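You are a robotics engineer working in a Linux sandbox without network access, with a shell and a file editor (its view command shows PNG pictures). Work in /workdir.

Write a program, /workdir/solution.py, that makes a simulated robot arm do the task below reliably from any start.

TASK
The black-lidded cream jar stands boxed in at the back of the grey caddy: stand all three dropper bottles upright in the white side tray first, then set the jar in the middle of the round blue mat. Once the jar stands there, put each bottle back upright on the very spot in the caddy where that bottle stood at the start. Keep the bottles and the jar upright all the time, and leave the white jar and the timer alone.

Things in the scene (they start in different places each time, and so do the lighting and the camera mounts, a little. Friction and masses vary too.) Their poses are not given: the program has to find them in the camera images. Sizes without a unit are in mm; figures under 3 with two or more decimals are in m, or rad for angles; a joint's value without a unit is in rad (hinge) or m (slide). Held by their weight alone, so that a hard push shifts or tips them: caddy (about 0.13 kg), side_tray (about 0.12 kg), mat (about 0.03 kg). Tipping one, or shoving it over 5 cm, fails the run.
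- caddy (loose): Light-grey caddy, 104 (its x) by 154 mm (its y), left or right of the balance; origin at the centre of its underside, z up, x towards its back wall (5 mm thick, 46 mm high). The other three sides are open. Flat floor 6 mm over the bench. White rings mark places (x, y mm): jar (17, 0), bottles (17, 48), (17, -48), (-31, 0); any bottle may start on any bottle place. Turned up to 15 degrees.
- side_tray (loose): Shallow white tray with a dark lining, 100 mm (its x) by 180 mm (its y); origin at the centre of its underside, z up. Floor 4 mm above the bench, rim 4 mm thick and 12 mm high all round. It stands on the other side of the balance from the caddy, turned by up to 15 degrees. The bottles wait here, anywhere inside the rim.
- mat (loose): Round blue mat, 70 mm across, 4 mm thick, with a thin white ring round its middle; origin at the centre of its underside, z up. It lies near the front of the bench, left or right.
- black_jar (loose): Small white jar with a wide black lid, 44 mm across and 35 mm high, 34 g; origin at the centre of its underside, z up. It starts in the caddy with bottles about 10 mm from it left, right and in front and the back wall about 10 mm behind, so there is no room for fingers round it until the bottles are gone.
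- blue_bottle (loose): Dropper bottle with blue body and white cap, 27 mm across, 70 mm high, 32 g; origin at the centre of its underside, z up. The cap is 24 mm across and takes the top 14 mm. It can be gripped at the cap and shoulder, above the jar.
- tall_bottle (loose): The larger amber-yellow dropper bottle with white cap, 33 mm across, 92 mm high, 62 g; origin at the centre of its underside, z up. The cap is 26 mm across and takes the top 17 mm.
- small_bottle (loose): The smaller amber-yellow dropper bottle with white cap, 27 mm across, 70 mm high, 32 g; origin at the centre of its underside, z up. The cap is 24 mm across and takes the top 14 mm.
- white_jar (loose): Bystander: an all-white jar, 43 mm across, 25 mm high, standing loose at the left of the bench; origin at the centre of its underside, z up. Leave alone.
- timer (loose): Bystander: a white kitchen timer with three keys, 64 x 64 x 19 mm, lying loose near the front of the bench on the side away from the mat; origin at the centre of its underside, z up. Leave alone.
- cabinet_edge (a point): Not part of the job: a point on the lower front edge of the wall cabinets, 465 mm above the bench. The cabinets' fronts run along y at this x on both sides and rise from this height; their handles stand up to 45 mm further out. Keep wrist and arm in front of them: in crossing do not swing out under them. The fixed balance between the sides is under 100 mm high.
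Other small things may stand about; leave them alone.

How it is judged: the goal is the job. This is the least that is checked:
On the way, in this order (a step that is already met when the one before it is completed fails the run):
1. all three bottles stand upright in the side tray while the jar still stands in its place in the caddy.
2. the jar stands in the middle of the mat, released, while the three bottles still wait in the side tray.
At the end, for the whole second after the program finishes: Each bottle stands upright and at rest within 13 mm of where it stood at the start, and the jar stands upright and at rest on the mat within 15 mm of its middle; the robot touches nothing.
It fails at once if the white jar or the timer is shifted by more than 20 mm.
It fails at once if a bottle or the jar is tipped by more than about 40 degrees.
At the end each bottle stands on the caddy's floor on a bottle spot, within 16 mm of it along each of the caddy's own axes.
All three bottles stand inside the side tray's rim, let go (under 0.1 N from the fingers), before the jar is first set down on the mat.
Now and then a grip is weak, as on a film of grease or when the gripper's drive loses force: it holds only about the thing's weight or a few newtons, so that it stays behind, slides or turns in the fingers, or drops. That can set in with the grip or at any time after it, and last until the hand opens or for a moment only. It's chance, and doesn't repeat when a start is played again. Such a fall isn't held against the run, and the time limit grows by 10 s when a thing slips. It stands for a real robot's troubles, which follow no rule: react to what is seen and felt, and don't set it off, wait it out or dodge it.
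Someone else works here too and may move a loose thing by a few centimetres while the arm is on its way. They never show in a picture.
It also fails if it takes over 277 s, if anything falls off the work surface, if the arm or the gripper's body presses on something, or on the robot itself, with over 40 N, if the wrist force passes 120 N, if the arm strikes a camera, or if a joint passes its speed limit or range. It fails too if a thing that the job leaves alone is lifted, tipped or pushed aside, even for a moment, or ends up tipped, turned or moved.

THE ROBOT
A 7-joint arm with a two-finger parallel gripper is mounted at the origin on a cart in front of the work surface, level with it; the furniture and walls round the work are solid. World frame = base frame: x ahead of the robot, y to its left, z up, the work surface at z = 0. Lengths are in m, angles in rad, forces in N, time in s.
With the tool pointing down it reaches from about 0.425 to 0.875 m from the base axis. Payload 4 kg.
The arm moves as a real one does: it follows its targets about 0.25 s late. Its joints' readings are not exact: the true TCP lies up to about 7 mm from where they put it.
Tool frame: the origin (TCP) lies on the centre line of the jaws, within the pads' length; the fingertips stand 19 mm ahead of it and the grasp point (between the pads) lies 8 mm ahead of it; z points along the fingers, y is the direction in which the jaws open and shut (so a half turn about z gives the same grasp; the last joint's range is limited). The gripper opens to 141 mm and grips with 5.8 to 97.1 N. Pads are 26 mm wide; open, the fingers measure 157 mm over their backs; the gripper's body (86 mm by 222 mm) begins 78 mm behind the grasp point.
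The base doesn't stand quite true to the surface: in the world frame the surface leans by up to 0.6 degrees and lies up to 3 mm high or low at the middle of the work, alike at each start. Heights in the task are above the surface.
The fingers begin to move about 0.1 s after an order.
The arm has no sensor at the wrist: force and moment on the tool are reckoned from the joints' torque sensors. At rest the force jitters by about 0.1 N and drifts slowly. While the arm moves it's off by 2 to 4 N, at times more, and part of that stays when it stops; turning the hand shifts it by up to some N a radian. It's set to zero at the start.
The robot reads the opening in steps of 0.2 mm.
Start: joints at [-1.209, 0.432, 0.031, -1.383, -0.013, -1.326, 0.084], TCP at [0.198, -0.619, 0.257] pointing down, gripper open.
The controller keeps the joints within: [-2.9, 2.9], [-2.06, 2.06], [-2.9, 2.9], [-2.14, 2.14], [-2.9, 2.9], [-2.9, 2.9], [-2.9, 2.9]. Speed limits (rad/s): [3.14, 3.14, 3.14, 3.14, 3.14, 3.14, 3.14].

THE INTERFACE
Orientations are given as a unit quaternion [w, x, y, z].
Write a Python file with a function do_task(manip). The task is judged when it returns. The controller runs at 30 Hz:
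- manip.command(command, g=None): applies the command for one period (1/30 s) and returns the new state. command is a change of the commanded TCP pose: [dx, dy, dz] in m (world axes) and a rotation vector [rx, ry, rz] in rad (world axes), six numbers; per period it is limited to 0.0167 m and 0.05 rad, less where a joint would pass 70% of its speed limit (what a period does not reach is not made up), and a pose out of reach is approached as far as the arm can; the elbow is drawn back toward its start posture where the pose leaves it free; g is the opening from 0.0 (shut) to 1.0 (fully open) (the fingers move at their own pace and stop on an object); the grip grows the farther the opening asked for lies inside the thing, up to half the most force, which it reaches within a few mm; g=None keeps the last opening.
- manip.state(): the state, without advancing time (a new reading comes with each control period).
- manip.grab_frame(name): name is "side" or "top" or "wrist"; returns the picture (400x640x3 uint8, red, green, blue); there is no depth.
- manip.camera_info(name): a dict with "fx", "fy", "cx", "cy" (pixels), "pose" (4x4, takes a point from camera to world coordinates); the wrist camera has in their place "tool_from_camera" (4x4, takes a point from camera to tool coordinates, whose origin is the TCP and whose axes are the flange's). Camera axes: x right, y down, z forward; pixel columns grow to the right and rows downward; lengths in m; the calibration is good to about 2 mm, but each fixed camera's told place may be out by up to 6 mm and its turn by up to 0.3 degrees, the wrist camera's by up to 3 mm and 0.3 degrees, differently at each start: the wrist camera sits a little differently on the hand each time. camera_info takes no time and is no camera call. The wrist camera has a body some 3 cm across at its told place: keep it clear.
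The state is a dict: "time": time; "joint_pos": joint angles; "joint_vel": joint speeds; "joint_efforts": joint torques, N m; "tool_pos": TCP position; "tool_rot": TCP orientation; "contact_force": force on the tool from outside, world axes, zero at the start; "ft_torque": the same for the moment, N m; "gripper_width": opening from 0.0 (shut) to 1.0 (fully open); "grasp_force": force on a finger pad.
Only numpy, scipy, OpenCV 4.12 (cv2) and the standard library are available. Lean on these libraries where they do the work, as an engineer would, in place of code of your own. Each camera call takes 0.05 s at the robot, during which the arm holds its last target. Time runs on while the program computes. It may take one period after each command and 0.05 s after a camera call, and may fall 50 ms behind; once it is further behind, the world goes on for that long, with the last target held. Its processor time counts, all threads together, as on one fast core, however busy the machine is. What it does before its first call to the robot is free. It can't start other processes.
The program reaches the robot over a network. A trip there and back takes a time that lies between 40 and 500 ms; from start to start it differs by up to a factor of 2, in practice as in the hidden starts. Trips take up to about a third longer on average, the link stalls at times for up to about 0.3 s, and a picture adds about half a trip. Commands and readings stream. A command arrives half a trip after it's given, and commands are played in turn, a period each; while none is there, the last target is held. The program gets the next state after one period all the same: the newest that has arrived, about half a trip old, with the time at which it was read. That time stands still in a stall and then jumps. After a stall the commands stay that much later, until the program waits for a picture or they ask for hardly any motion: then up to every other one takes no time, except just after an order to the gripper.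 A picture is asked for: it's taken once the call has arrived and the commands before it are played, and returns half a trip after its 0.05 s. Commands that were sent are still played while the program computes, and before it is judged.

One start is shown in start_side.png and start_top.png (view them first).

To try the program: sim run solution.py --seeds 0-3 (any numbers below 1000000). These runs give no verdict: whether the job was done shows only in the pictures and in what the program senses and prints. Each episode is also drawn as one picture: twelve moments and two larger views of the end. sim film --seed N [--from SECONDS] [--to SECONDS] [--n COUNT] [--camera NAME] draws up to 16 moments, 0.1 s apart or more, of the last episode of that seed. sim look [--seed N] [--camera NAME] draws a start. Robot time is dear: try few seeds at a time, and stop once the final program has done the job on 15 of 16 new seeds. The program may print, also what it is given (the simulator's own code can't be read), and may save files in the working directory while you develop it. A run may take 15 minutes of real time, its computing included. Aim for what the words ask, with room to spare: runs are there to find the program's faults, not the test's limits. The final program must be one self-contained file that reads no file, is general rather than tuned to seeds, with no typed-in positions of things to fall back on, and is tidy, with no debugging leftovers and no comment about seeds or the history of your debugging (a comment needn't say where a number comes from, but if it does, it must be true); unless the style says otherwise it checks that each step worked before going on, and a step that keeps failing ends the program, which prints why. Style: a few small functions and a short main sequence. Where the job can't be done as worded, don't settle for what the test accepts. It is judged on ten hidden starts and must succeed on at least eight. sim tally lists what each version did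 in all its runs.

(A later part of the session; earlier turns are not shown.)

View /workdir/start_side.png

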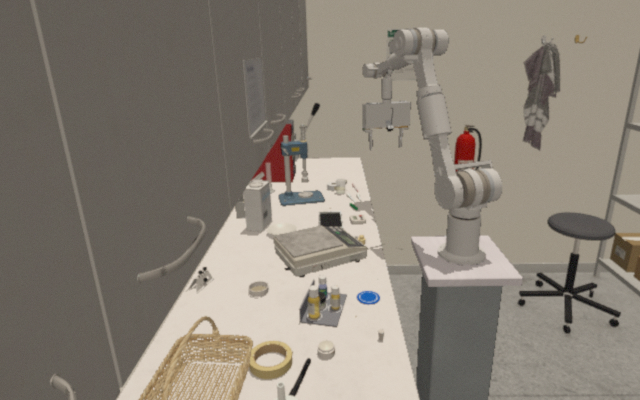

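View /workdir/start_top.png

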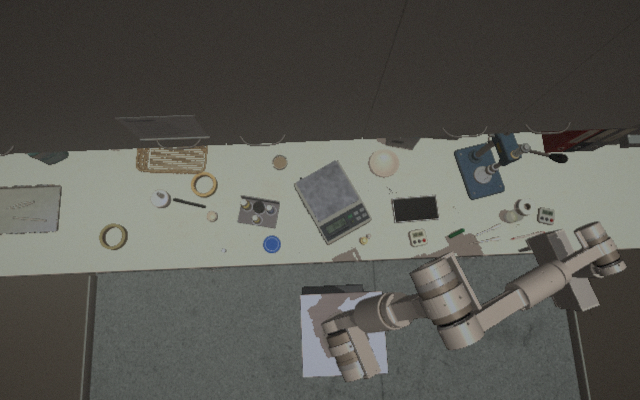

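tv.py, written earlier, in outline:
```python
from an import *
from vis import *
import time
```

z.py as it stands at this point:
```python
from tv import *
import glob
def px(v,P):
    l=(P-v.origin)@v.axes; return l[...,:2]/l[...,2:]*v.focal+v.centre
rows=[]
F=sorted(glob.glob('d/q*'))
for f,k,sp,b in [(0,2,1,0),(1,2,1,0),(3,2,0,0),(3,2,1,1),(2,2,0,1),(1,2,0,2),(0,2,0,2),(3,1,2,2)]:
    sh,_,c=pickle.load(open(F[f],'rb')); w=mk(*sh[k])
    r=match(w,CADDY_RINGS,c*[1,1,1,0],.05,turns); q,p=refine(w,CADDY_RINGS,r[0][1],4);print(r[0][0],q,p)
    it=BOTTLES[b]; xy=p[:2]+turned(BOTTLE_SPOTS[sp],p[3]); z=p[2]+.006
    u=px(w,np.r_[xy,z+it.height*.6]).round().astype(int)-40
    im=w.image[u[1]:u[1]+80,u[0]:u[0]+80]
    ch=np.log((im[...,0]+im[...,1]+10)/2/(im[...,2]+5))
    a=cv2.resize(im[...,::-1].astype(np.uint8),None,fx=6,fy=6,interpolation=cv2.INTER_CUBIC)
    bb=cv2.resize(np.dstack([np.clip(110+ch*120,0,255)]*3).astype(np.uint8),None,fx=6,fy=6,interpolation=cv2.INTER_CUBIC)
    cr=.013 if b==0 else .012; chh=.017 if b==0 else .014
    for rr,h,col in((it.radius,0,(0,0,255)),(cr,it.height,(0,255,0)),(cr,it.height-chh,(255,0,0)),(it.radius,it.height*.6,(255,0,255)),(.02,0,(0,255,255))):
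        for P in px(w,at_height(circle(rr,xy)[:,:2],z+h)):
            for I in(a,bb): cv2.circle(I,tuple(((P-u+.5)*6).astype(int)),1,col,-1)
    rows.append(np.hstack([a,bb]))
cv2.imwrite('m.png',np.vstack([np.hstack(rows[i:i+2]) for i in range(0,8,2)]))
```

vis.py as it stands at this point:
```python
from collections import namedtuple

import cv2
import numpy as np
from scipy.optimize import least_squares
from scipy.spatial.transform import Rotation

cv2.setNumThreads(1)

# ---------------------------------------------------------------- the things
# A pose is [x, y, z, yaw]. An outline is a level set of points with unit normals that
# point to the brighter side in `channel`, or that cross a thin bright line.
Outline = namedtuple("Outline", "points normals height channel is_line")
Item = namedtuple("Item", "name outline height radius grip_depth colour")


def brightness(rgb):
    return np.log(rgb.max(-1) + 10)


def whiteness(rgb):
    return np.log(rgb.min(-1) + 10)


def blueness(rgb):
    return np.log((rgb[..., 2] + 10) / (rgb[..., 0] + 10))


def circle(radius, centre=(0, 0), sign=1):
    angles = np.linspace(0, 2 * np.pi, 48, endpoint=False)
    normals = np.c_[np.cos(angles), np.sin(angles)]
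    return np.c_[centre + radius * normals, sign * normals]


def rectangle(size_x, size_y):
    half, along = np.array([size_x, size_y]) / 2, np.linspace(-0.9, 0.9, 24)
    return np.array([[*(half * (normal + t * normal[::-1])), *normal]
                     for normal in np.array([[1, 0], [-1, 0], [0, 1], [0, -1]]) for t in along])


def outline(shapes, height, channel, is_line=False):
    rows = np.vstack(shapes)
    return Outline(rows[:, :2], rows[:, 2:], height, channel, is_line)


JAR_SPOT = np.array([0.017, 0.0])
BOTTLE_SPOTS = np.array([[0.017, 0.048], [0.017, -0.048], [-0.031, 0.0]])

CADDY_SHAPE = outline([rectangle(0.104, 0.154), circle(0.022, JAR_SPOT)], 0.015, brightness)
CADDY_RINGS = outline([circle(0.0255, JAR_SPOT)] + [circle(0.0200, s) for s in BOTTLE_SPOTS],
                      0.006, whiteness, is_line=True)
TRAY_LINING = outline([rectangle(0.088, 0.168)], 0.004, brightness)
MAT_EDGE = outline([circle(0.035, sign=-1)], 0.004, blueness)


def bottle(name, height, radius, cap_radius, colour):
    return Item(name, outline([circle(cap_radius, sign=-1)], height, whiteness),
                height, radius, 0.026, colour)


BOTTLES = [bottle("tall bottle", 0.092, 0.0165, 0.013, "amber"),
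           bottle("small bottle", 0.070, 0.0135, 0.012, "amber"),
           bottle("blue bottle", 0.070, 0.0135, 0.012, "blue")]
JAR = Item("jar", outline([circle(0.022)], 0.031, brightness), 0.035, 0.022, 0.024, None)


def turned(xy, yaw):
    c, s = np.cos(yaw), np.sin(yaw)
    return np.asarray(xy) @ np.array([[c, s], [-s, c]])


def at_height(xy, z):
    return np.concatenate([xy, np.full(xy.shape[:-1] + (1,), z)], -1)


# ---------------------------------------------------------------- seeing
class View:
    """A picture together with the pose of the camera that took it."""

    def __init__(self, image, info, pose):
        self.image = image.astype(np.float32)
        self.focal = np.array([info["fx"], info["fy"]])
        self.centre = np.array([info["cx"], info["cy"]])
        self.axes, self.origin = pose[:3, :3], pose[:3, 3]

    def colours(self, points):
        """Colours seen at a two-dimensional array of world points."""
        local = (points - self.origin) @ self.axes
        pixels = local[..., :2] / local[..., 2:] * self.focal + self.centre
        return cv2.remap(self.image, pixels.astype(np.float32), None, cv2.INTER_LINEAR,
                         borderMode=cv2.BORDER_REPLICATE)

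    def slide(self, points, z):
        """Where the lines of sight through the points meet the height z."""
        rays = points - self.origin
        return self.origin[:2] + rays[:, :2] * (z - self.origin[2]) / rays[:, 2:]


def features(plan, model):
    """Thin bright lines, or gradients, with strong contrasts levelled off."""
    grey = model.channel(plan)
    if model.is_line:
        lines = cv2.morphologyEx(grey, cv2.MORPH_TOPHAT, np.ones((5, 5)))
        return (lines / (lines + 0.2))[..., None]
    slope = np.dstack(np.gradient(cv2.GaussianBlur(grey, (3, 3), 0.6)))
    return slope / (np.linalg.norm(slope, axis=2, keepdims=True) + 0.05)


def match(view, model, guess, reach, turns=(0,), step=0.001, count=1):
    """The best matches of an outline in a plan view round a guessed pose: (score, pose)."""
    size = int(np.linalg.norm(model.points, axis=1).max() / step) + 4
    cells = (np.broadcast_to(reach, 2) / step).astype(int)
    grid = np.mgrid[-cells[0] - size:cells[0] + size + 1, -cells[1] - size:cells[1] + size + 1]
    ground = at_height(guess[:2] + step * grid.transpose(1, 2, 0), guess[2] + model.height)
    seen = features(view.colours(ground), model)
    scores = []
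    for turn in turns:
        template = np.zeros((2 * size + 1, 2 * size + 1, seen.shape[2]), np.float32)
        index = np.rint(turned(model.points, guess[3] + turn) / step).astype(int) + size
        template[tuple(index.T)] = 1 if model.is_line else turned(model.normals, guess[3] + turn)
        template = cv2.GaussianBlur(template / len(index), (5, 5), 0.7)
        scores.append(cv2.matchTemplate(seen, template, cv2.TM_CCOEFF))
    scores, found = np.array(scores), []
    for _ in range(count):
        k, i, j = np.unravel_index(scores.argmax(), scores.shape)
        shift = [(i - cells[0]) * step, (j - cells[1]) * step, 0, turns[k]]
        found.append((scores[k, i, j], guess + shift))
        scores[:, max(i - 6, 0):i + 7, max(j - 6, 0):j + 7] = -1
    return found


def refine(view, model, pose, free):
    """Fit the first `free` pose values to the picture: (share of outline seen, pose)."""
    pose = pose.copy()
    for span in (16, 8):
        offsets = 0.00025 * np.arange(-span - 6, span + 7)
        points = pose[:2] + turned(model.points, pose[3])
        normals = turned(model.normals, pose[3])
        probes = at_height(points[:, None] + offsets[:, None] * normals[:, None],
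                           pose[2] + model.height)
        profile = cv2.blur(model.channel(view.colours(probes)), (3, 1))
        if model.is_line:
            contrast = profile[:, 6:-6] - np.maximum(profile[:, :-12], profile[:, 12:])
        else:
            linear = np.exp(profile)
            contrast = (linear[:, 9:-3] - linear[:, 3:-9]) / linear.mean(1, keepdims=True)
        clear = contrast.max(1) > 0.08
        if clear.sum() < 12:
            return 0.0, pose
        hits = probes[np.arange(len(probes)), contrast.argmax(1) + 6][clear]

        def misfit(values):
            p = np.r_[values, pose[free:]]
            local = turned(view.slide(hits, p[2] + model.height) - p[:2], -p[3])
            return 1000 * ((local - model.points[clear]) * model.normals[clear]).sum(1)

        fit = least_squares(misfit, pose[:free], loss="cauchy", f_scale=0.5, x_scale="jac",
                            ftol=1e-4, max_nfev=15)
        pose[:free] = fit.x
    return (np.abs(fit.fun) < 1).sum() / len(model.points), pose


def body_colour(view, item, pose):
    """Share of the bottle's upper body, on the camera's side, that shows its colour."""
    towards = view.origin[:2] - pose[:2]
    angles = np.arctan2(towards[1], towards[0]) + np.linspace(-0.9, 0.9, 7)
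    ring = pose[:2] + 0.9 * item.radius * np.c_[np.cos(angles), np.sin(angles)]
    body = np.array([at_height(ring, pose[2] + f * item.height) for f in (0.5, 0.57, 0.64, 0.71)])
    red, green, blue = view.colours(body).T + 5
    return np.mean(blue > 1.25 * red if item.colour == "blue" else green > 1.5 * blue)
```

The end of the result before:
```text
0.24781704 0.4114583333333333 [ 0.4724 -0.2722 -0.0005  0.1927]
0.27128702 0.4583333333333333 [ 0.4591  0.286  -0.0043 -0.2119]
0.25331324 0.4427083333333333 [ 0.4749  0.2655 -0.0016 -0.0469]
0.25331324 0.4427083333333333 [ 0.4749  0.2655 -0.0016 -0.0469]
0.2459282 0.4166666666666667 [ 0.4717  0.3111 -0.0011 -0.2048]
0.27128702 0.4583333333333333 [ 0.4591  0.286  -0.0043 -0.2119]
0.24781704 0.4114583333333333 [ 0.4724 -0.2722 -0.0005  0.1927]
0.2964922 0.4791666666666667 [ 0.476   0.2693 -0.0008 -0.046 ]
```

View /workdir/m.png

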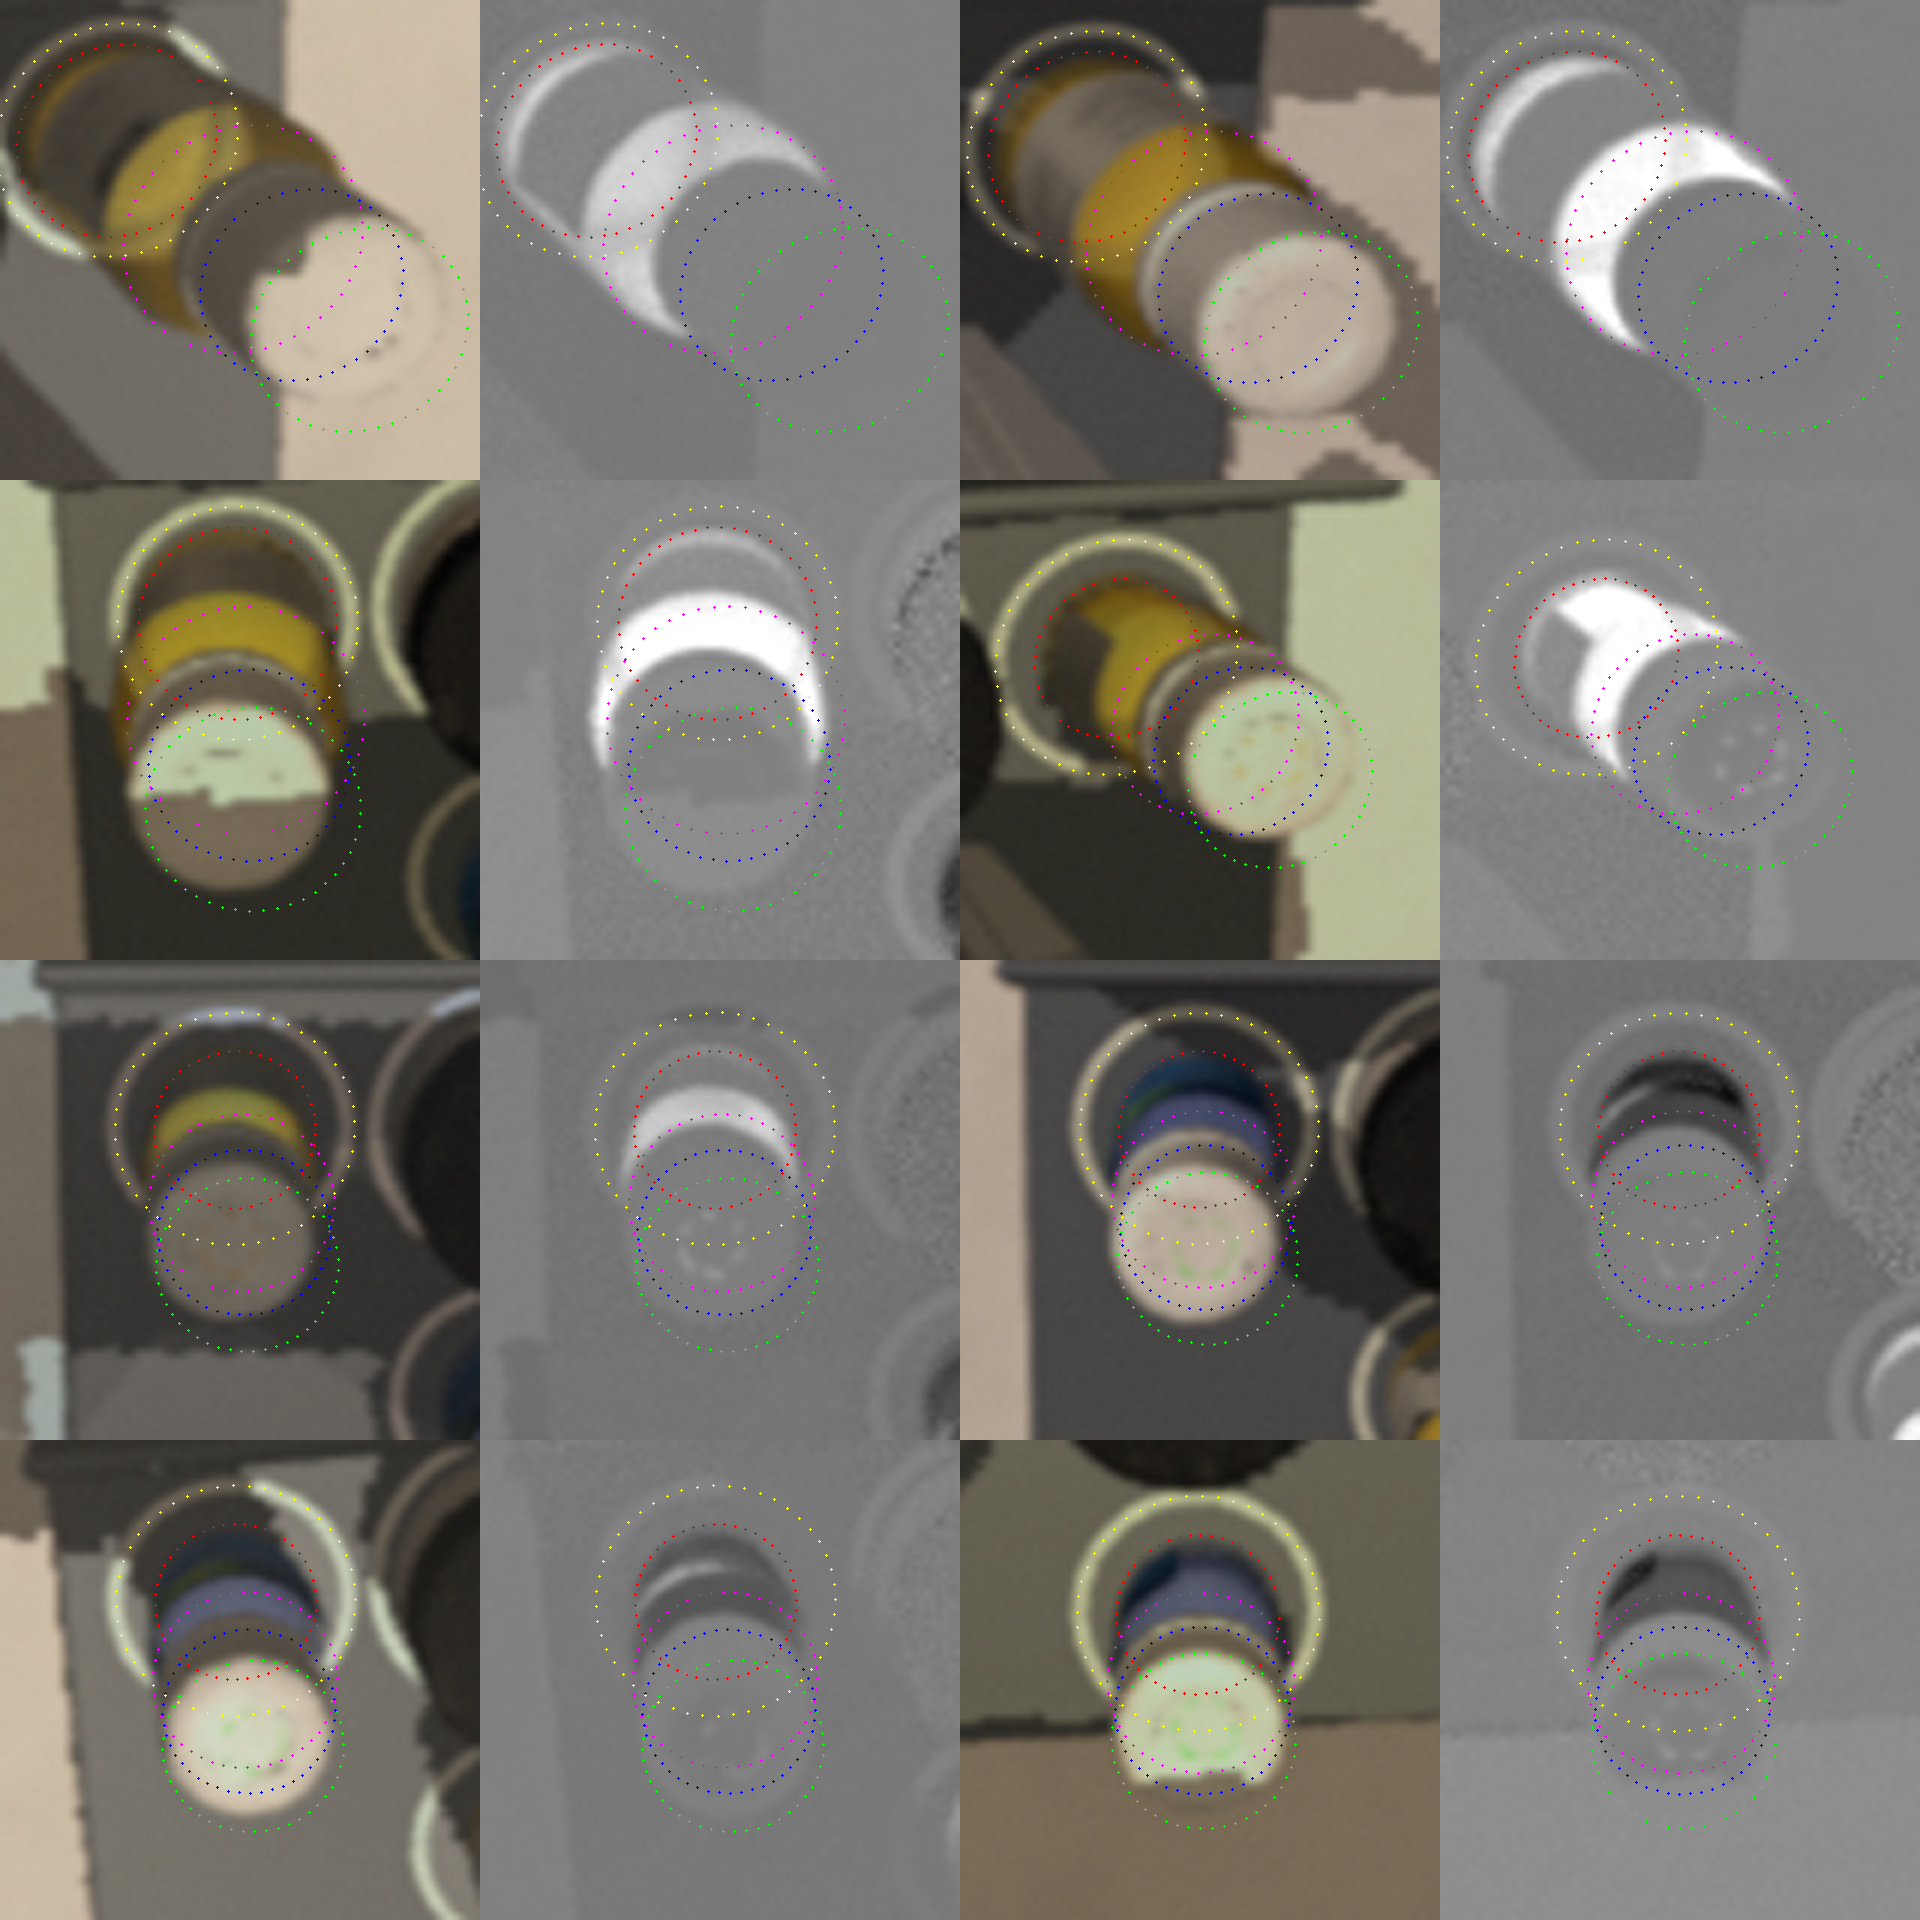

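```bash
cd /workdir; cat > z.py <<'E'
from tv import *
import glob
F=sorted(glob.glob('d/q*'))
lay=[(1,2,0),(1,2,0),(1,0,2),(0,1,2)]  # spot of tall, small, blue
def yel(rgb): return np.log((rgb[...,0]+rgb[...,1]+20)/2/(rgb[...,2]+10))
data=[]
sets=[(pickle.load(open(f,'rb'))[0][1:],l,pickle.load(open(f,'rb'))[2]) for f,l in zip(F,lay)]+[([s for s in shots if s[0]=='wrist'][:3],(1,0,2),np.array([.47,-.29,0,0]))]
for sh,l,c in sets:
  for s in sh:
    w=mk(*s); r=match(w,CADDY_RINGS,c*[1,1,1,0],.05,turns); q,p=refine(w,CADDY_RINGS,r[0][1],4)
    print(p)
    for b in range(3): data.append((w,b,np.r_[p[:2]+turned(BOTTLE_SPOTS[l[b]],p[3]),p[2]+.006,0]))
def score(b,r,h,sign,ch,tilt):
    out=[]
    for w,bb,p in data:
        if bb not in b: continue
        C=circle(r,p[:2]+np.array(tilt)*h,sign)
        pr=at_height(np.stack([C[:,:2]+d*C[:,2:] for d in(-.0007,.0007)]),p[2]+h)
        g=ch(w.colours(pr))*(-1 if bb==2 and ch is yel else 1); d=g[1]-g[0]
        out.append(np.mean(d/(abs(d)+.2)))
    return np.mean(out)
from scipy.optimize import minimize
for b,r,h,sg,ch in [((0,),.013,.07,1,yel),((1,),.012,.052,1,yel),((2,),.012,.052,1,yel),((0,),.0165,.05,-1,yel),((1,),.0135,.036,-1,yel),((2,),.0135,.036,-1,yel),((0,),.012,.089,-1,whiteness),((1,2),.011,.067,-1,whiteness)]:
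    f=minimize(lambda x:-score(b,x[0]/1e3,x[1]/1e2,sg,ch,x[2:]/1e2),[r*1e3,h*1e2,.5,.5],method='Powell',options=dict(xtol=.01,ftol=1e-3))
    f2=minimize(lambda x:-score(b,x[0]/1e3,x[1]/1e2,sg,ch,(.008,.012)),[r*1e3,h*1e2],method='Powell',options=dict(xtol=.01,ftol=1e-3))
    print(b,ch.__name__,sg,f.x,f.fun,f2.x,f2.fun)
E
python3 z.py
```

```text
[ 0.4718 -0.2694 -0.0004  0.1927]
[ 0.4724 -0.2722 -0.0005  0.1927]
[ 0.4723 -0.2694 -0.0004  0.1921]
[ 0.4599  0.2887 -0.0056 -0.209 ]
[ 0.4591  0.286  -0.0043 -0.2119]
[ 0.4592  0.2874 -0.0055 -0.209 ]
[ 0.4721  0.3142 -0.004  -0.2007]
[ 0.4717  0.3111 -0.0011 -0.2048]
[ 0.4708  0.3118 -0.0038 -0.2029]
[ 0.476   0.2693 -0.0008 -0.046 ]
[ 0.4749  0.2655 -0.0016 -0.0469]
[ 0.4747  0.2663 -0.001  -0.0473]
[ 0.4684 -0.2959 -0.0027 -0.0401]
[ 0.4682 -0.2978 -0.0035 -0.0448]
[ 0.4684 -0.2954 -0.0018 -0.0446]
(0,) yel 1 [12.3324  6.7092  2.7553  1.4849] -0.32866105 [11.922   6.2727] -0.29561397
(1,) yel 1 [9.8234 4.3446 7.4916 1.2257] -0.22607355 [9.6    3.5554] -0.19676219
(2,) yel 1 [11.5304  4.77    2.4067  0.8922] -0.20551811 [11.7782  4.6079] -0.19856124
(0,) yel -1 [16.5168  5.1961  2.901   1.5141] -0.30861104 [16.9585  5.0523] -0.26551145
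(1,) yel -1 [13.2973  3.5536  7.8604  1.3005] -0.2524594 [14.9792  3.4635] -0.2020371
(2,) yel -1 [14.5687  1.2102  1.1617  8.9224] -0.19417533 [14.6006  1.3542] -0.18310496
(0,) whiteness -1 [10.925   8.8467  2.3819  1.4754] -0.3553909 [11.7199  8.9187] -0.30867726
(1, 2) whiteness -1 [10.4133  6.737   3.189   0.826 ] -0.33821517 [10.532   6.3124] -0.30390584
```

```bash
cd /workdir; python3 - <<'E'
s=open('vis.py').read()
a=s.index('def blueness'); b=s.index('def circle')
s=s[:a]+'''def tint(rgb):
    """Above zero for yellow, below zero for blue, relative to the picture's own cast."""
    ratio = np.log((rgb[..., 0] + rgb[..., 1] + 20) / (2 * rgb[..., 2] + 20))
    return ratio - np.median(ratio[::3, ::3])


def amber(rgb):
    return 0.5 * np.maximum(tint(rgb), 0.25)


def blue(rgb):
    return np.maximum(-tint(rgb), 0.1)


'''+s[b:]
s=s.replace('0.004, blueness','0.004, blue').replace('"name outline height radius grip_depth colour"','"name outlines height radius grip_depth"')
a=s.index('def bottle'); b=s.index('def turned')
s=s[:a]+'''def bottle(name, height, radius, cap_radius, colour):
    """Seen by its cap's top and by the upper and lower borders of its coloured shoulder."""
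    outlines = [outline([circle(cap_radius - 0.0017, sign=-1)], 0.96 * height, whiteness),
                outline([circle(cap_radius - 0.0006)], 0.70 * height, colour),
                outline([circle(radius, sign=-1)], 0.54 * height, colour)]
    return Item(name, outlines, height, radius, 0.026)


BOTTLES = [bottle("tall bottle", 0.092, 0.0165, 0.013, amber),
           bottle("small bottle", 0.070, 0.0135, 0.012, amber),
           bottle("blue bottle", 0.070, 0.0135, 0.012, blue)]
JAR = Item("jar", [outline([circle(0.022)], 0.031, brightness)], 0.035, 0.022, 0.024)


'''+s[b:]
a=s.index('def match'); b=s.index('def refine')
s=s[:a]+'''def score_maps(view, model, guess, cells, turns, step):
    """How well an outline fits at each turn and at each cell of a grid round the guess."""
    size = int(np.linalg.norm(model.points, axis=1).max() / step) + 4
    grid = np.mgrid[-cells[0] - size:cells[0] + size + 1, -cells[1] - size:cells[1] + size + 1]
    ground = at_height(guess[:2] + step * grid.transpose(1, 2, 0), guess[2] + model.height)
    seen = features(view.colours(ground), model)
    scores = []
    for yaw in guess[3] + np.asarray(turns):
        template = np.zeros((2 * size + 1, 2 * size + 1, seen.shape[2]), np.float32)
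        index = np.rint(turned(model.points, yaw) / step).astype(int) + size
        template[tuple(index.T)] = 1 if model.is_line else turned(model.normals, yaw)
        template = cv2.GaussianBlur(template / len(index), (5, 5), 0.7)
        scores.append(cv2.matchTemplate(seen, template, cv2.TM_CCOEFF))
    return np.array(scores)


def match(view, models, guess, reach, turns=(0,), step=0.001, count=1):
    """The best matches of a thing's outlines within reach of a guessed pose: (score, pose)."""
    cells = (np.broadcast_to(reach, 2) / step).astype(int)
    scores = np.mean([score_maps(view, m, guess, cells, turns, step) for m in models], axis=0)
    found = []
    for _ in range(count):
        k, i, j = np.unravel_index(scores.argmax(), scores.shape)
        shift = [(i - cells[0]) * step, (j - cells[1]) * step, 0, turns[k]]
        found.append((scores[k, i, j], guess + shift))
        scores[:, max(i - 15, 0):i + 16, max(j - 15, 0):j + 16] = -1
    return found


'''+s[b:s.index('def body_colour')]
open('vis.py','w').write(s)
E
cat > z.py <<'E'
from tv import *
import glob
F=sorted(glob.glob('d/q*'))
lay=[(1,2,0),(1,2,0),(1,0,2),(0,1,2)]
sets=[(pickle.load(open(f,'rb'))[0][1:],l,pickle.load(open(f,'rb'))[2]) for f,l in zip(F,lay)]+[([s for s in shots if s[0]=='wrist'][:3],(1,0,2),np.array([.47,-.29,0,0]))]
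for sh,l,c in sets:
  for s in sh:
    w=mk(*s); r=match(w,[CADDY_RINGS],c*[1,1,1,0],.05,turns); q,p=refine(w,CADDY_RINGS,r[0][1],4)
    t=time.time()
    for b in range(4):
        it=(BOTTLES+[JAR])[b]; sp=BOTTLE_SPOTS[l[b]] if b<3 else JAR_SPOT
        print('  ',it.name[:5],*['%.2f %-12s'%(sc,((turned(g[:2]-p[:2],-p[3])-sp)*1e3).round().astype(int)) for sc,g in match(w,it.outlines,p+[0,0,.006,0],(.07,.09),count=3)])
    print(round(time.time()-t,2))
E
python3 z.py 2>&1 | sed 's/  */ /g' | paste - - - - -
```

```text
 tall 0.18 [2 1] 0.13 [ 8 90] 0.12 [-99 -27] 	 small 0.27 [ 3 -2] 0.15 [ 48 -48] 0.14 [55 43] 	 blue 0.25 [ 1 -1] 0.17 [-45 -50] 0.13 [-10 -70] 	 jar 0.74 [ 1 -1] 0.29 [-36 49] 0.27 [-7 48] 	0.24
 tall 0.31 [1 1] 0.17 [ 8 96] 0.14 [-43 60] 	 small 0.25 [49 49] 0.14 [76 32] 0.14 [ 45 -53] 	 blue 0.37 [1 1] 0.14 [ 28 -16] 0.14 [-59 -42] 	 jar 0.64 [2 1] 0.29 [ 32 -42] 0.26 [ 4 -50] 	0.26
 tall 0.20 [3 1] 0.14 [-49 83] 0.12 [-10 25] 	 small 0.28 [ 3 -2] 0.15 [ 48 -48] 0.14 [55 42] 	 blue 0.25 [ 1 -1] 0.17 [-45 -50] 0.14 [-55 -9] 	 jar 0.72 [1 0] 0.27 [-36 41] 0.26 [ 44 -42] 	0.24
 tall 0.44 [0 1] 0.16 [-42 51] 0.13 [ 4 93] 	 small 0.32 [3 2] 0.25 [ 49 -47] 0.23 [49 49] 	 blue 0.31 [1 1] 0.19 [-45 -45] 0.16 [ 2 -93] 	 jar 0.74 [1 2] 0.34 [-37 48] 0.27 [ -7 -23] 	0.24
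 tall 0.42 [0 1] 0.21 [ 8 98] 0.13 [-40 54] 	 small 0.25 [3 3] 0.25 [49 50] 0.20 [ 44 -50] 	 blue 0.35 [2 1] 0.16 [ 3 -93] 0.13 [-18 -57] 	 jar 0.73 [2 3] 0.26 [21 61] 0.24 [-33 54] 	0.29
 tall 0.44 [0 1] 0.16 [-42 51] 0.14 [ 6 91] 	 small 0.33 [3 2] 0.24 [49 49] 0.23 [ 49 -47] 	 blue 0.32 [1 1] 0.20 [-45 -45] 0.16 [ 2 -93] 	 jar 0.75 [1 2] 0.35 [-38 49] 0.29 [ -8 -24] 	0.24
 tall 0.35 [2 0] 0.16 [ 4 95] 0.12 [-4 71] 	 small 0.33 [3 1] 0.18 [ -2 -97] 0.16 [-45 -49] 	 blue 0.25 [ 3 -1] 0.22 [51 49] 0.13 [-20 53] 	 jar 0.78 [1 0] 0.35 [-37 48] 0.35 [-37 -42] 	0.24
 tall 0.30 [2 1] 0.12 [-40 60] 0.12 [ 7 99] 	 small 0.36 [2 2] 0.16 [ -4 -100] 0.15 [ 10 -85] 	 blue 0.24 [50 50] 0.19 [2 0] 0.13 [ 44 -17] 	 jar 0.72 [3 2] 0.31 [ -1 -47] 0.27 [-69 -35] 	0.26
 tall 0.34 [2 0] 0.13 [-92 87] 0.13 [ 4 96] 	 small 0.33 [3 1] 0.19 [ -2 -97] 0.16 [-46 -48] 	 blue 0.26 [2 0] 0.24 [50 50] 0.16 [-19 -37] 	 jar 0.76 [1 0] 0.35 [-37 49] 0.33 [-85 54] 	0.26
 tall 0.41 [1 2] 0.15 [-37 -48] 0.14 [ 4 -94] 	 small 0.39 [3 1] 0.22 [-47 49] 0.22 [-2 99] 	 blue 0.31 [2 1] 0.25 [ 51 -47] 0.15 [47 52] 	 jar 0.82 [0 0] 0.29 [-37 47] 0.29 [-3 49] 	0.27
 tall 0.47 [1 3] 0.16 [ 7 -90] 0.14 [-44 36] 	 small 0.34 [3 1] 0.24 [ -2 101] 0.17 [-57 136] 	 blue 0.19 [ 50 -46] 0.17 [52 52] 0.17 [-9 88] 	 jar 0.77 [1 1] 0.31 [-34 -43] 0.28 [-30 26] 	0.26
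 tall 0.41 [1 2] 0.15 [ 4 -93] 0.15 [-37 -47] 	 small 0.40 [3 1] 0.23 [-46 49] 0.21 [-2 99] 	 blue 0.33 [2 1] 0.25 [ 51 -47] 0.15 [48 52] 	 jar 0.81 [0 0] 0.29 [-37 41] 0.29 [-3 50] 	0.26
 tall 0.40 [3 1] 0.18 [ 3 98] 0.16 [-53 72] 	 small 0.34 [1 1] 0.24 [ -1 -97] 0.17 [-44 -46] 	 blue 0.27 [4 2] 0.22 [48 50] 0.16 [ 47 -50] 	 jar 0.77 [2 2] 0.38 [-39 -47] 0.28 [-37 52] 	0.29
 tall 0.34 [3 1] 0.18 [ 3 96] 0.13 [-42 88] 	 small 0.32 [1 1] 0.18 [ 0 -101] 0.15 [-46 -22] 	 blue 0.22 [48 49] 0.19 [4 2] 0.15 [ 2 26] 	 jar 0.75 [2 1] 0.28 [-73 -62] 0.27 [-41 -44] 	0.3
 tall 0.35 [2 2] 0.20 [ 0 95] 0.16 [-42 50] 	 small 0.35 [-1 1] 0.22 [-45 -45] 0.19 [ 6 -98] 	 blue 0.27 [2 3] 0.24 [48 49] 0.14 [56 27] 	 jar 0.74 [-1 2] 0.34 [ 14 -62] 0.28 [-44 -45] 	0.3
```

```bash
cd /workdir; python3 - <<'E'
s=open('vis.py').read()
s=s.replace('''    scores = np.mean([score_maps(view, m, guess, cells, turns, step) for m in models], axis=0)
''','''    maps = [np.maximum(score_maps(view, m, guess, cells, turns, step), 0.02) for m in models]
    scores = np.prod(maps, axis=0) ** (1 / len(maps))
''')
open('vis.py','w').write(s)
E
python3 z.py 2>&1 | sed 's/  */ /g' | paste - - - - -
```

```text
 tall 0.17 [3 1] 0.08 [-41 47] 0.07 [-9 27] 	 small 0.23 [ 3 -2] 0.13 [ 51 -49] 0.08 [ 38 -23] 	 blue 0.24 [ 1 -1] 0.07 [ 22 -22] 0.06 [ -8 -23] 	 jar 0.74 [ 1 -1] 0.29 [-36 49] 0.27 [-7 48] 	0.26
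 tall 0.28 [1 1] 0.07 [31 -2] 0.06 [-34 75] 	 small 0.11 [ 3 -1] 0.10 [ 48 -51] 0.10 [ 59 -37] 	 blue 0.31 [2 0] 0.08 [ 28 -15] 0.07 [17 22] 	 jar 0.64 [2 1] 0.29 [ 32 -42] 0.26 [ 4 -50] 	0.24
 tall 0.19 [3 1] 0.09 [-10 24] 0.08 [-42 47] 	 small 0.24 [ 3 -2] 0.14 [ 51 -49] 0.08 [ 35 -26] 	 blue 0.24 [ 1 -1] 0.07 [ 21 -23] 0.06 [ -9 -23] 	 jar 0.72 [1 0] 0.27 [-36 41] 0.26 [ 44 -42] 	0.26
 tall 0.40 [0 1] 0.12 [-42 52] 0.07 [19 23] 	 small 0.29 [3 2] 0.24 [ 49 -47] 0.07 [ 63 -26] 	 blue 0.23 [ 3 -1] 0.07 [ 20 -25] 0.07 [-10 -23] 	 jar 0.74 [1 2] 0.34 [-37 48] 0.27 [ -7 -23] 	0.24
 tall 0.40 [-1 0] 0.10 [-41 56] 0.07 [-11 58] 	 small 0.25 [3 3] 0.19 [ 46 -52] 0.09 [ 66 -66] 	 blue 0.25 [2 1] 0.08 [ 17 -20] 0.07 [32 11] 	 jar 0.73 [2 3] 0.26 [21 61] 0.24 [-33 54] 	0.26
 tall 0.40 [0 1] 0.12 [-42 52] 0.07 [-27 28] 	 small 0.30 [3 2] 0.23 [ 49 -48] 0.08 [ 62 -25] 	 blue 0.26 [ 3 -1] 0.07 [ 20 -24] 0.06 [-10 -22] 	 jar 0.75 [1 2] 0.35 [-38 49] 0.29 [ -8 -24] 	0.26
 tall 0.33 [2 0] 0.13 [ 4 96] 0.09 [-3 70] 	 small 0.26 [3 1] 0.15 [ -2 -97] 0.08 [ -6 -23] 	 blue 0.20 [ 3 -1] 0.06 [51 49] 0.05 [-20 53] 	 jar 0.78 [1 0] 0.35 [-37 48] 0.35 [-37 -42] 	0.29
 tall 0.28 [2 1] 0.09 [15 18] 0.08 [ 6 99] 	 small 0.29 [3 2] 0.13 [ -3 -99] 0.12 [ 10 -84] 	 blue 0.17 [2 0] 0.09 [19 6] 0.08 [ 9 26] 	 jar 0.72 [3 2] 0.31 [ -1 -47] 0.27 [-69 -35] 	0.28
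 tall 0.32 [2 0] 0.11 [ 4 97] 0.08 [-1 71] 	 small 0.27 [3 1] 0.15 [ -2 -97] 0.07 [ -6 -21] 	 blue 0.21 [2 0] 0.07 [50 50] 0.06 [-19 -37] 	 jar 0.76 [1 0] 0.35 [-37 49] 0.33 [-85 54] 	0.28
 tall 0.38 [1 2] 0.11 [ 3 -95] 0.07 [-10 -26] 	 small 0.33 [3 1] 0.17 [ 3 100] 0.08 [16 23] 	 blue 0.22 [3 1] 0.07 [27 15] 0.07 [ 51 -47] 	 jar 0.82 [0 0] 0.29 [-37 47] 0.29 [-3 49] 	0.29
 tall 0.43 [1 3] 0.11 [ 7 -90] 0.08 [ 17 -63] 	 small 0.31 [3 1] 0.21 [ -1 101] 0.09 [31 4] 	 blue 0.11 [18 6] 0.09 [-21 -1] 0.08 [2 1] 	 jar 0.77 [1 1] 0.31 [-34 -43] 0.28 [-30 26] 	0.28
 tall 0.38 [1 2] 0.12 [ 3 -94] 0.08 [-10 -24] 	 small 0.33 [3 1] 0.18 [ 3 100] 0.08 [15 24] 	 blue 0.24 [3 1] 0.08 [-37 -34] 0.07 [27 16] 	 jar 0.81 [0 0] 0.29 [-37 41] 0.29 [-3 50] 	0.28
 tall 0.37 [3 1] 0.14 [ 2 98] 0.06 [22 76] 	 small 0.28 [1 1] 0.19 [ -1 -96] 0.07 [ 23 -113] 	 blue 0.23 [4 3] 0.06 [48 50] 0.06 [25 -1] 	 jar 0.77 [2 2] 0.38 [-39 -47] 0.28 [-37 52] 	0.28
 tall 0.33 [3 0] 0.14 [ 3 96] 0.07 [29 -9] 	 small 0.26 [1 1] 0.16 [ 1 -101] 0.08 [ 25 -110] 	 blue 0.18 [4 3] 0.08 [12 26] 0.07 [-17 -26] 	 jar 0.75 [2 1] 0.28 [-73 -62] 0.27 [-41 -44] 	0.28
 tall 0.33 [2 1] 0.13 [ 0 96] 0.07 [ 3 32] 	 small 0.28 [-1 1] 0.17 [ 5 -97] 0.08 [ 8 -69] 	 blue 0.17 [2 3] 0.07 [48 49] 0.05 [56 27] 	 jar 0.74 [-1 2] 0.34 [ 14 -62] 0.28 [-44 -45] 	0.28
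```

```bash
cd /workdir; cat > act.py <<'E'
# ---------------------------------------------------------------- moving
RATE = 30
STROKE = 0.141      # widest opening
FINGERTIP = 0.019   # fingertips ahead of the TCP
HOVER_Z = 0.14      # TCP height at which the empty fingers clear everything
CLEAR_Z = 0.125     # a carried thing's underside clears bottles and balance here
LANE_X = 0.45       # crossing here keeps the wrist well in front of the cabinets


class Failure(Exception):
    """A step did not work."""


class Arm:
    """Smooth moves of the downward hand, given as poses in terms of the arm's readings."""

    def __init__(self, manip):
        self.manip = manip
        self.state = manip.state()
        jaws = self.rotation().as_matrix()
        self.target = np.r_[self.state["tool_pos"], np.arctan2(jaws[1, 0], jaws[0, 0])]
        self.sag = np.zeros(4)
        self.opening = STROKE

    def rotation(self):
        return Rotation.from_quat(np.roll(self.state["tool_rot"], -1))

    @property
    def pose(self):
        return self.target + self.sag

    @property
    def width(self):
        return self.state["gripper_width"] * STROKE

    def step(self, change=(0, 0, 0, 0)):
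        self.target += change
        self.state = self.manip.command(np.r_[change[:3], 0, 0, change[3]], self.opening / STROKE)

    def wait(self, seconds, until=lambda: False):
        for _ in range(round(seconds * RATE)):
            self.step()
            if until():
                return True
        return False

    def move(self, *poses, until=lambda: False):
        """Minimum-jerk legs through the poses, each starting as the one before dies away."""
        legs = np.diff([self.pose, *poses], axis=0)
        lengths = np.linalg.norm(legs[:, :3], axis=1)
        spans = np.maximum(0.45 + 2.6 * np.sqrt(lengths), 1.7 * np.abs(legs[:, 3]))
        ends = np.cumsum(spans) - 0.35 * np.arange(len(spans))
        times = np.arange(int(ends[-1] * RATE) + 2)[:, None] / RATE
        u = np.clip(1 + (times - ends) / spans, 0, 1)
        for change in np.diff(u ** 3 * (10 - 15 * u + 6 * u * u) @ legs, axis=0):
            self.step(change)
            if until():
                return True
        return False

    def travel(self, goal, z, until=lambda: False):
        """Rise to height z and go to above the goal, by the lane if it is on the other side."""
        here = self.pose
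        route = [np.r_[here[:2], z, here[3]]] if here[2] < z - 0.01 else []
        return self.move(*route, np.r_[goal[:2], z, goal[3]], until=until)

    def picture(self, name):
        image, info = self.manip.grab_frame(name), self.manip.camera_info(name)
        self.state = self.manip.state()
        if "pose" in info:
            return View(image, info, info["pose"])
        tool = np.eye(4)
        tool[:3, :3], tool[:3, 3] = self.rotation().as_matrix(), self.state["tool_pos"]
        return View(image, info, tool @ info["tool_from_camera"])

    def look(self):
        """A wrist picture, taken once the arm is still."""
        self.wait(0.4)
        for _ in range(3):
            view = self.picture("wrist")
            if np.abs(self.state["joint_vel"]).max() < 0.04:
                break
        self.sag[:3] = np.clip(self.state["tool_pos"] - self.target[:3], -0.004, 0.004)
        return view

    def set_jaws(self, opening):
        """Order an opening and wait until the fingers have got there or stopped on a thing."""
        self.opening, closing = opening, opening < self.width
        self.wait(2.5, until=lambda: abs(self.width - opening) < 0.002
                  or closing and self.state["grasp_force"] > 20)


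# ---------------------------------------------------------------- the job
TURNS = np.radians(np.arange(-18, 19, 3))
TRAY_SLOTS = np.array([[0.012, 0.0], [-0.012, 0.058], [-0.012, -0.058]])


class Holder:
    """Caddy, tray or mat, with the things standing on it at their places in its frame."""

    def __init__(self, name, model, pose, free):
        self.name, self.model, self.pose, self.free = name, model, pose, free
        self.contents = {}

    def world(self, place):
        return np.r_[self.pose[:2] + turned(place, self.pose[3]),
                     self.pose[2] + self.model.height, self.pose[3]]

    def local(self, pose):
        return turned(pose[:2] - self.pose[:2], -self.pose[3])

    def update(self, view):
        turns = TURNS[2:-2] if self.free == 4 else (0,)
        score, pose = match(view, [self.model], self.pose, 0.055, turns)[0]
        share, pose = refine(view, self.model, pose, self.free)
        print("   %s %.2f %.2f" % (self.name, score, share), pose.round(4), (1e3*(pose - self.pose)).round(1))
        if share < 0.25:
            raise Failure(f"cannot see the {self.name}")
        self.pose = pose

    def find(self, view, item, place, reach=0.045):
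        """Look for a thing near a place, clear of the other things known to stand here."""
        others = [p for name, p in self.contents.items() if name != item.name]
        for score, pose in match(view, item.outlines, self.world(place), reach, count=3):
            found = self.local(pose)
            if all(np.linalg.norm(found - p) > 0.02 for p in others):
                print("   %s %.2f" % (item.name, score), (1e3*found).round(1), (1e3*(found-place)).round(1))
                if score > item.least_score:
                    self.contents[item.name] = found
                    return found
        raise Failure(f"cannot see the {item.name} in the {self.name}")


def survey(arm):
    view = arm.picture("top")
    bench, reach = np.array([LANE_X, 0, 0, 0]), (0.15, 0.45)
    caddy, tray, mat = (match(view, [model], bench, reach, turns, step=0.003)[0][1]
                        for model, turns in ((CADDY_SHAPE, TURNS[::2]), (TRAY_LINING, TURNS[::2]),
                                             (MAT_EDGE, (0,))))
    return (Holder("caddy", CADDY_RINGS, caddy, 4), Holder("tray", TRAY_LINING, tray, 4),
            Holder("mat", MAT_EDGE, mat, 2))


def pick(arm, item, holder):
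    arm.opening = 2 * item.radius + 0.03
    arm.travel(holder.world(holder.contents[item.name]), HOVER_Z)
    view = arm.look()
    holder.update(view)
    pose = holder.world(holder.find(view, item, holder.contents[item.name]))
    grip = item.height - item.grip_depth + FINGERTIP
    over = [np.r_[pose[:2], arm.pose[2], pose[3]]] if np.linalg.norm(pose[:2]-arm.pose[:2])>.004 else []
    arm.move(*over, pose + [0, 0, grip, 0])
    arm.wait(0.3)
    arm.set_jaws(2 * item.radius - 0.014)
    arm.wait(0.2)
    print("  %.1f gripped" % arm.state["time"], item.name, round(arm.width, 4), arm.state["grasp_force"])
    del holder.contents[item.name]
    return grip


def place(arm, item, holder, spot, grip):
    arm.travel(holder.world(spot) - [0.0 if holder.name=='mat' else 0.03, 0, 0, 0], CLEAR_Z + grip)
    holder.update(arm.look())
    pose = holder.world(spot) + [0, 0, grip, 0]
    arm.move(np.r_[pose[:2], arm.pose[2], pose[3]], pose + [0, 0, 0.007, 0])
    arm.wait(1.0)
    rest = arm.state["contact_force"][2]
    while arm.state["contact_force"][2] < rest + 5 and arm.pose[2] > pose[2] - 0.008:
        arm.step((0, 0, -0.006 / RATE, 0))
    print("  %.1f touch" % arm.state["time"], item.name, round(1e3*(arm.state["tool_pos"][2] - pose[2]),1), round(1e3*(arm.pose[2] - pose[2]),1), arm.width)
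    arm.step((0, 0, arm.state["tool_pos"][2] - arm.pose[2], 0))
    arm.set_jaws(2 * item.radius + 0.026)
    arm.travel(pose, HOVER_Z)
    view = arm.look()
    holder.update(view)
    holder.find(view, item, spot)


def do_task(manip):
    arm = Arm(manip)
    caddy, tray, mat = survey(arm)
    try:
        arm.move(np.r_[LANE_X - 0.02, -0.3, 0.2, 0])
        arm.move(np.r_[caddy.world((-0.025, 0))[:2], 0.16, caddy.pose[3]])
        view = arm.look()
        caddy.update(view)
        homes = [caddy.find(view, b, np.zeros(2), (0.07, 0.09)) for b in BOTTLES]
        caddy.find(view, JAR, JAR_SPOT)
        for item, slot in zip(BOTTLES, TRAY_SLOTS):
            place(arm, item, tray, slot, pick(arm, item, caddy))
        mat.pose[2] = min((caddy, tray), key=lambda h: abs(h.pose[1] - mat.pose[1])).pose[2]
        place(arm, JAR, mat, np.zeros(2), pick(arm, JAR, caddy))
        for item, home in zip(BOTTLES[::-1], homes[::-1]):
            place(arm, item, caddy, home, pick(arm, item, tray))
    except Failure as failure:
        print("Stopped:", failure)
E
sed -i 's/"name outlines height radius grip_depth"/"name outlines height radius grip_depth least_score"/; s/radius, 0.026)/radius, 0.026, 0.12)/; s/0.022, 0.024)/0.022, 0.024, 0.45)/' vis.py
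cat > wrap.py <<'E'


import pickle as _pk
_real = do_task
class _Proxy:
    def __init__(s, m): s.m=m; s.log=[]; s.shots=[]; s.p=np.array(m.state()['tool_pos'])
    def state(s): return s.m.state()
    def camera_info(s,n): return s.m.camera_info(n)
    def command(s,c,g=None):
        r=s.m.command(c,g); s.p=s.p+c[:3]; s.log.append((s.p,g,r)); return r
    def grab_frame(s,n):
        im=s.m.grab_frame(n); s.shots.append((n,im,s.m.camera_info(n),s.m.state())); return im
def do_task(m):
    np.set_printoptions(suppress=True)
    p=_Proxy(m)
    try: _real(p)
    finally:
        name='d/r%d.pkl'%int(m.camera_info('top')['pose'][0,3]*1e5)
        print('log',name)
        _pk.dump((p.shots,p.log),open(name,'wb'))
E
cat > mk.sh <<'E'
(cat vis.py; cat act.py) > solution.py; cat solution.py wrap.py > dev.py
E
sh mk.sh; time sim run dev.py --seeds 4
```

```text
seed 4: ran (136.81 s, 2.69 s of it while the program computed)
  peaks (forces smoothed over 0.04 s; joint_speed as a share of its limit): {'wrist_N': 60.27, 'joint_speed': 0.33}
  printed:
       caddy 0.32 0.56 [ 0.4671 -0.2959 -0.0046 -0.0437] [ 8.1  1.1 -4.6 61. ]
       tall bottle 0.35 [ 20.1 -48.2] [ 20.1 -48.2]
       small bottle 0.29 [17.9 47.8] [17.9 47.8]
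       blue bottle 0.21 [-27.1   1.8] [-27.1   1.8]
       jar 0.80 [18.  1.] [1. 1.]
       caddy 0.26 0.46 [ 0.4666 -0.2958 -0.0035 -0.0477] [-0.6  0.1  1.1 -4. ]
       tall bottle 0.38 [ 20.1 -48.2] [ 0. -0.]
      10.7 gripped tall bottle 0.0323 48.54122120887041
       tray 0.77 0.77 [0.4757 0.2694 0.012  0.2081] [ 4.7 -0.6 12.  -1.3]
      20.8 touch tall bottle -3.1 -8.0 0.032295943637916304
       tray 0.70 0.75 [0.4769 0.2696 0.0106 0.2067] [ 1.2  0.2 -1.4 -1.4]
       tall bottle 0.41 [15.1  0.4] [3.1 0.4]
       caddy 0.30 0.54 [ 0.4673 -0.2988 -0.0053 -0.0409] [ 0.7 -3.  -1.8  6.8]
       small bottle 0.27 [17.9 48.8] [-0.  1.]
      30.2 gripped small bottle 0.0256 48.5493385232985
       tray 0.82 0.66 [0.475  0.2697 0.0097 0.2051] [-1.9  0.1 -0.9 -1.6]
      40.3 touch small bottle -2.5 -8.0 0.02558509820666097
       tray 0.75 0.82 [0.4768 0.2693 0.0064 0.212 ] [ 1.9 -0.5 -3.3  6.9]
       small bottle 0.29 [-9.  62.5] [3.  4.5]
       caddy 0.40 0.71 [ 0.4678 -0.2976 -0.0046 -0.0452] [ 0.5  1.3  0.6 -4.3]
       blue bottle 0.19 [-28.1   1.8] [-1. -0.]
      50.2 gripped blue bottle 0.0256 48.5475730150938
       tray 0.77 0.61 [0.474  0.27   0.0053 0.2101] [-2.9  0.8 -1.1 -1.8]
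      60.1 touch blue bottle -2.5 -8.0 0.02558509820666097
       tray 0.70 0.85 [0.4745 0.27   0.0042 0.2043] [ 0.5 -0.  -1.  -5.8]
       blue bottle 0.30 [ -8.3 -54.7] [3.7 3.3]
       caddy 0.40 0.71 [ 0.4667 -0.2979 -0.0058 -0.0457] [-1.1 -0.4 -1.2 -0.6]
       jar 0.77 [19.   1.1] [1. 0.]
      69.9 gripped jar 0.043 48.54748293757439
       mat 0.40 0.31 [0.3501 0.2451 0.0042 0.    ] [ 2.1 -0.9  0.   0. ]
      79.7 touch jar -4.0 -8.2 0.0429913535439795
       mat 0.42 0.35 [0.3518 0.2463 0.0042 0.    ] [1.8 1.2 0.  0. ]
       jar 0.81 [3. 1.] [3. 1.]
       tray 0.69 0.81 [0.475  0.27   0.0032 0.2043] [ 0.5 -0.  -1.   0. ]
       blue bottle 0.31 [ -8.3 -54.7] [-0. -0.]
      88.2 gripped blue bottle 0.0247 48.55232924222946
       caddy 0.45 0.68 [ 0.4682 -0.2973 -0.0053 -0.0445] [1.5 0.7 0.6 1.2]
      95.9 touch blue bottle 11.6 6.2 0.024746242527754054
       caddy 0.44 0.65 [ 0.4673 -0.2968 -0.0052 -0.0443] [-0.8  0.5  0.1  0.2]
       blue bottle 0.19 [-30.1   1.7] [-3.  -0.1]
       tray 0.74 0.81 [0.4773 0.2695 0.0064 0.2085] [ 2.3 -0.5  3.1  4.1]
       small bottle 0.29 [-9.  62.5] [0. 0.]
      105.6 gripped small bottle 0.0239 48.536536283791065
       caddy 0.38 0.63 [ 0.4677 -0.2986 -0.0059 -0.0453] [ 0.3 -1.8 -0.8 -1. ]
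      113.4 touch small bottle 14.3 6.2 0.024117100768573867
       caddy 0.35 0.54 [ 0.4674 -0.2983 -0.0046 -0.041 ] [-0.3  0.3  1.3  4.4]
       small bottle 0.27 [16.  46.7] [-2.  -1.1]
       tray 0.65 0.73 [0.4776 0.2689 0.0108 0.2022] [ 0.3 -0.6  4.4 -6.3]
       tall bottle 0.42 [15.1  0.4] [-0.  0.]
      123.1 gripped tall bottle 0.025 48.54429334402084
       caddy 0.36 0.66 [ 0.4663 -0.2969 -0.0053 -0.0446] [-1.1  1.3 -0.7 -3.6]
      131.7 touch tall bottle 18.4 1.0 0.024955956447480783
       caddy 0.32 0.47 [ 0.4662 -0.2966 -0.0038 -0.048 ] [-0.1  0.4  1.5 -3.4]
       tall bottle 0.37 [ 17.2 -49.3] [-2.9 -1.1]
    log d/r21399.pkl
seed 4 drawn, picture: /workdir/pics/film_9_4.png
1 run

real	4m51.148s
user	0m0.052s
sys	0m0.024s
```

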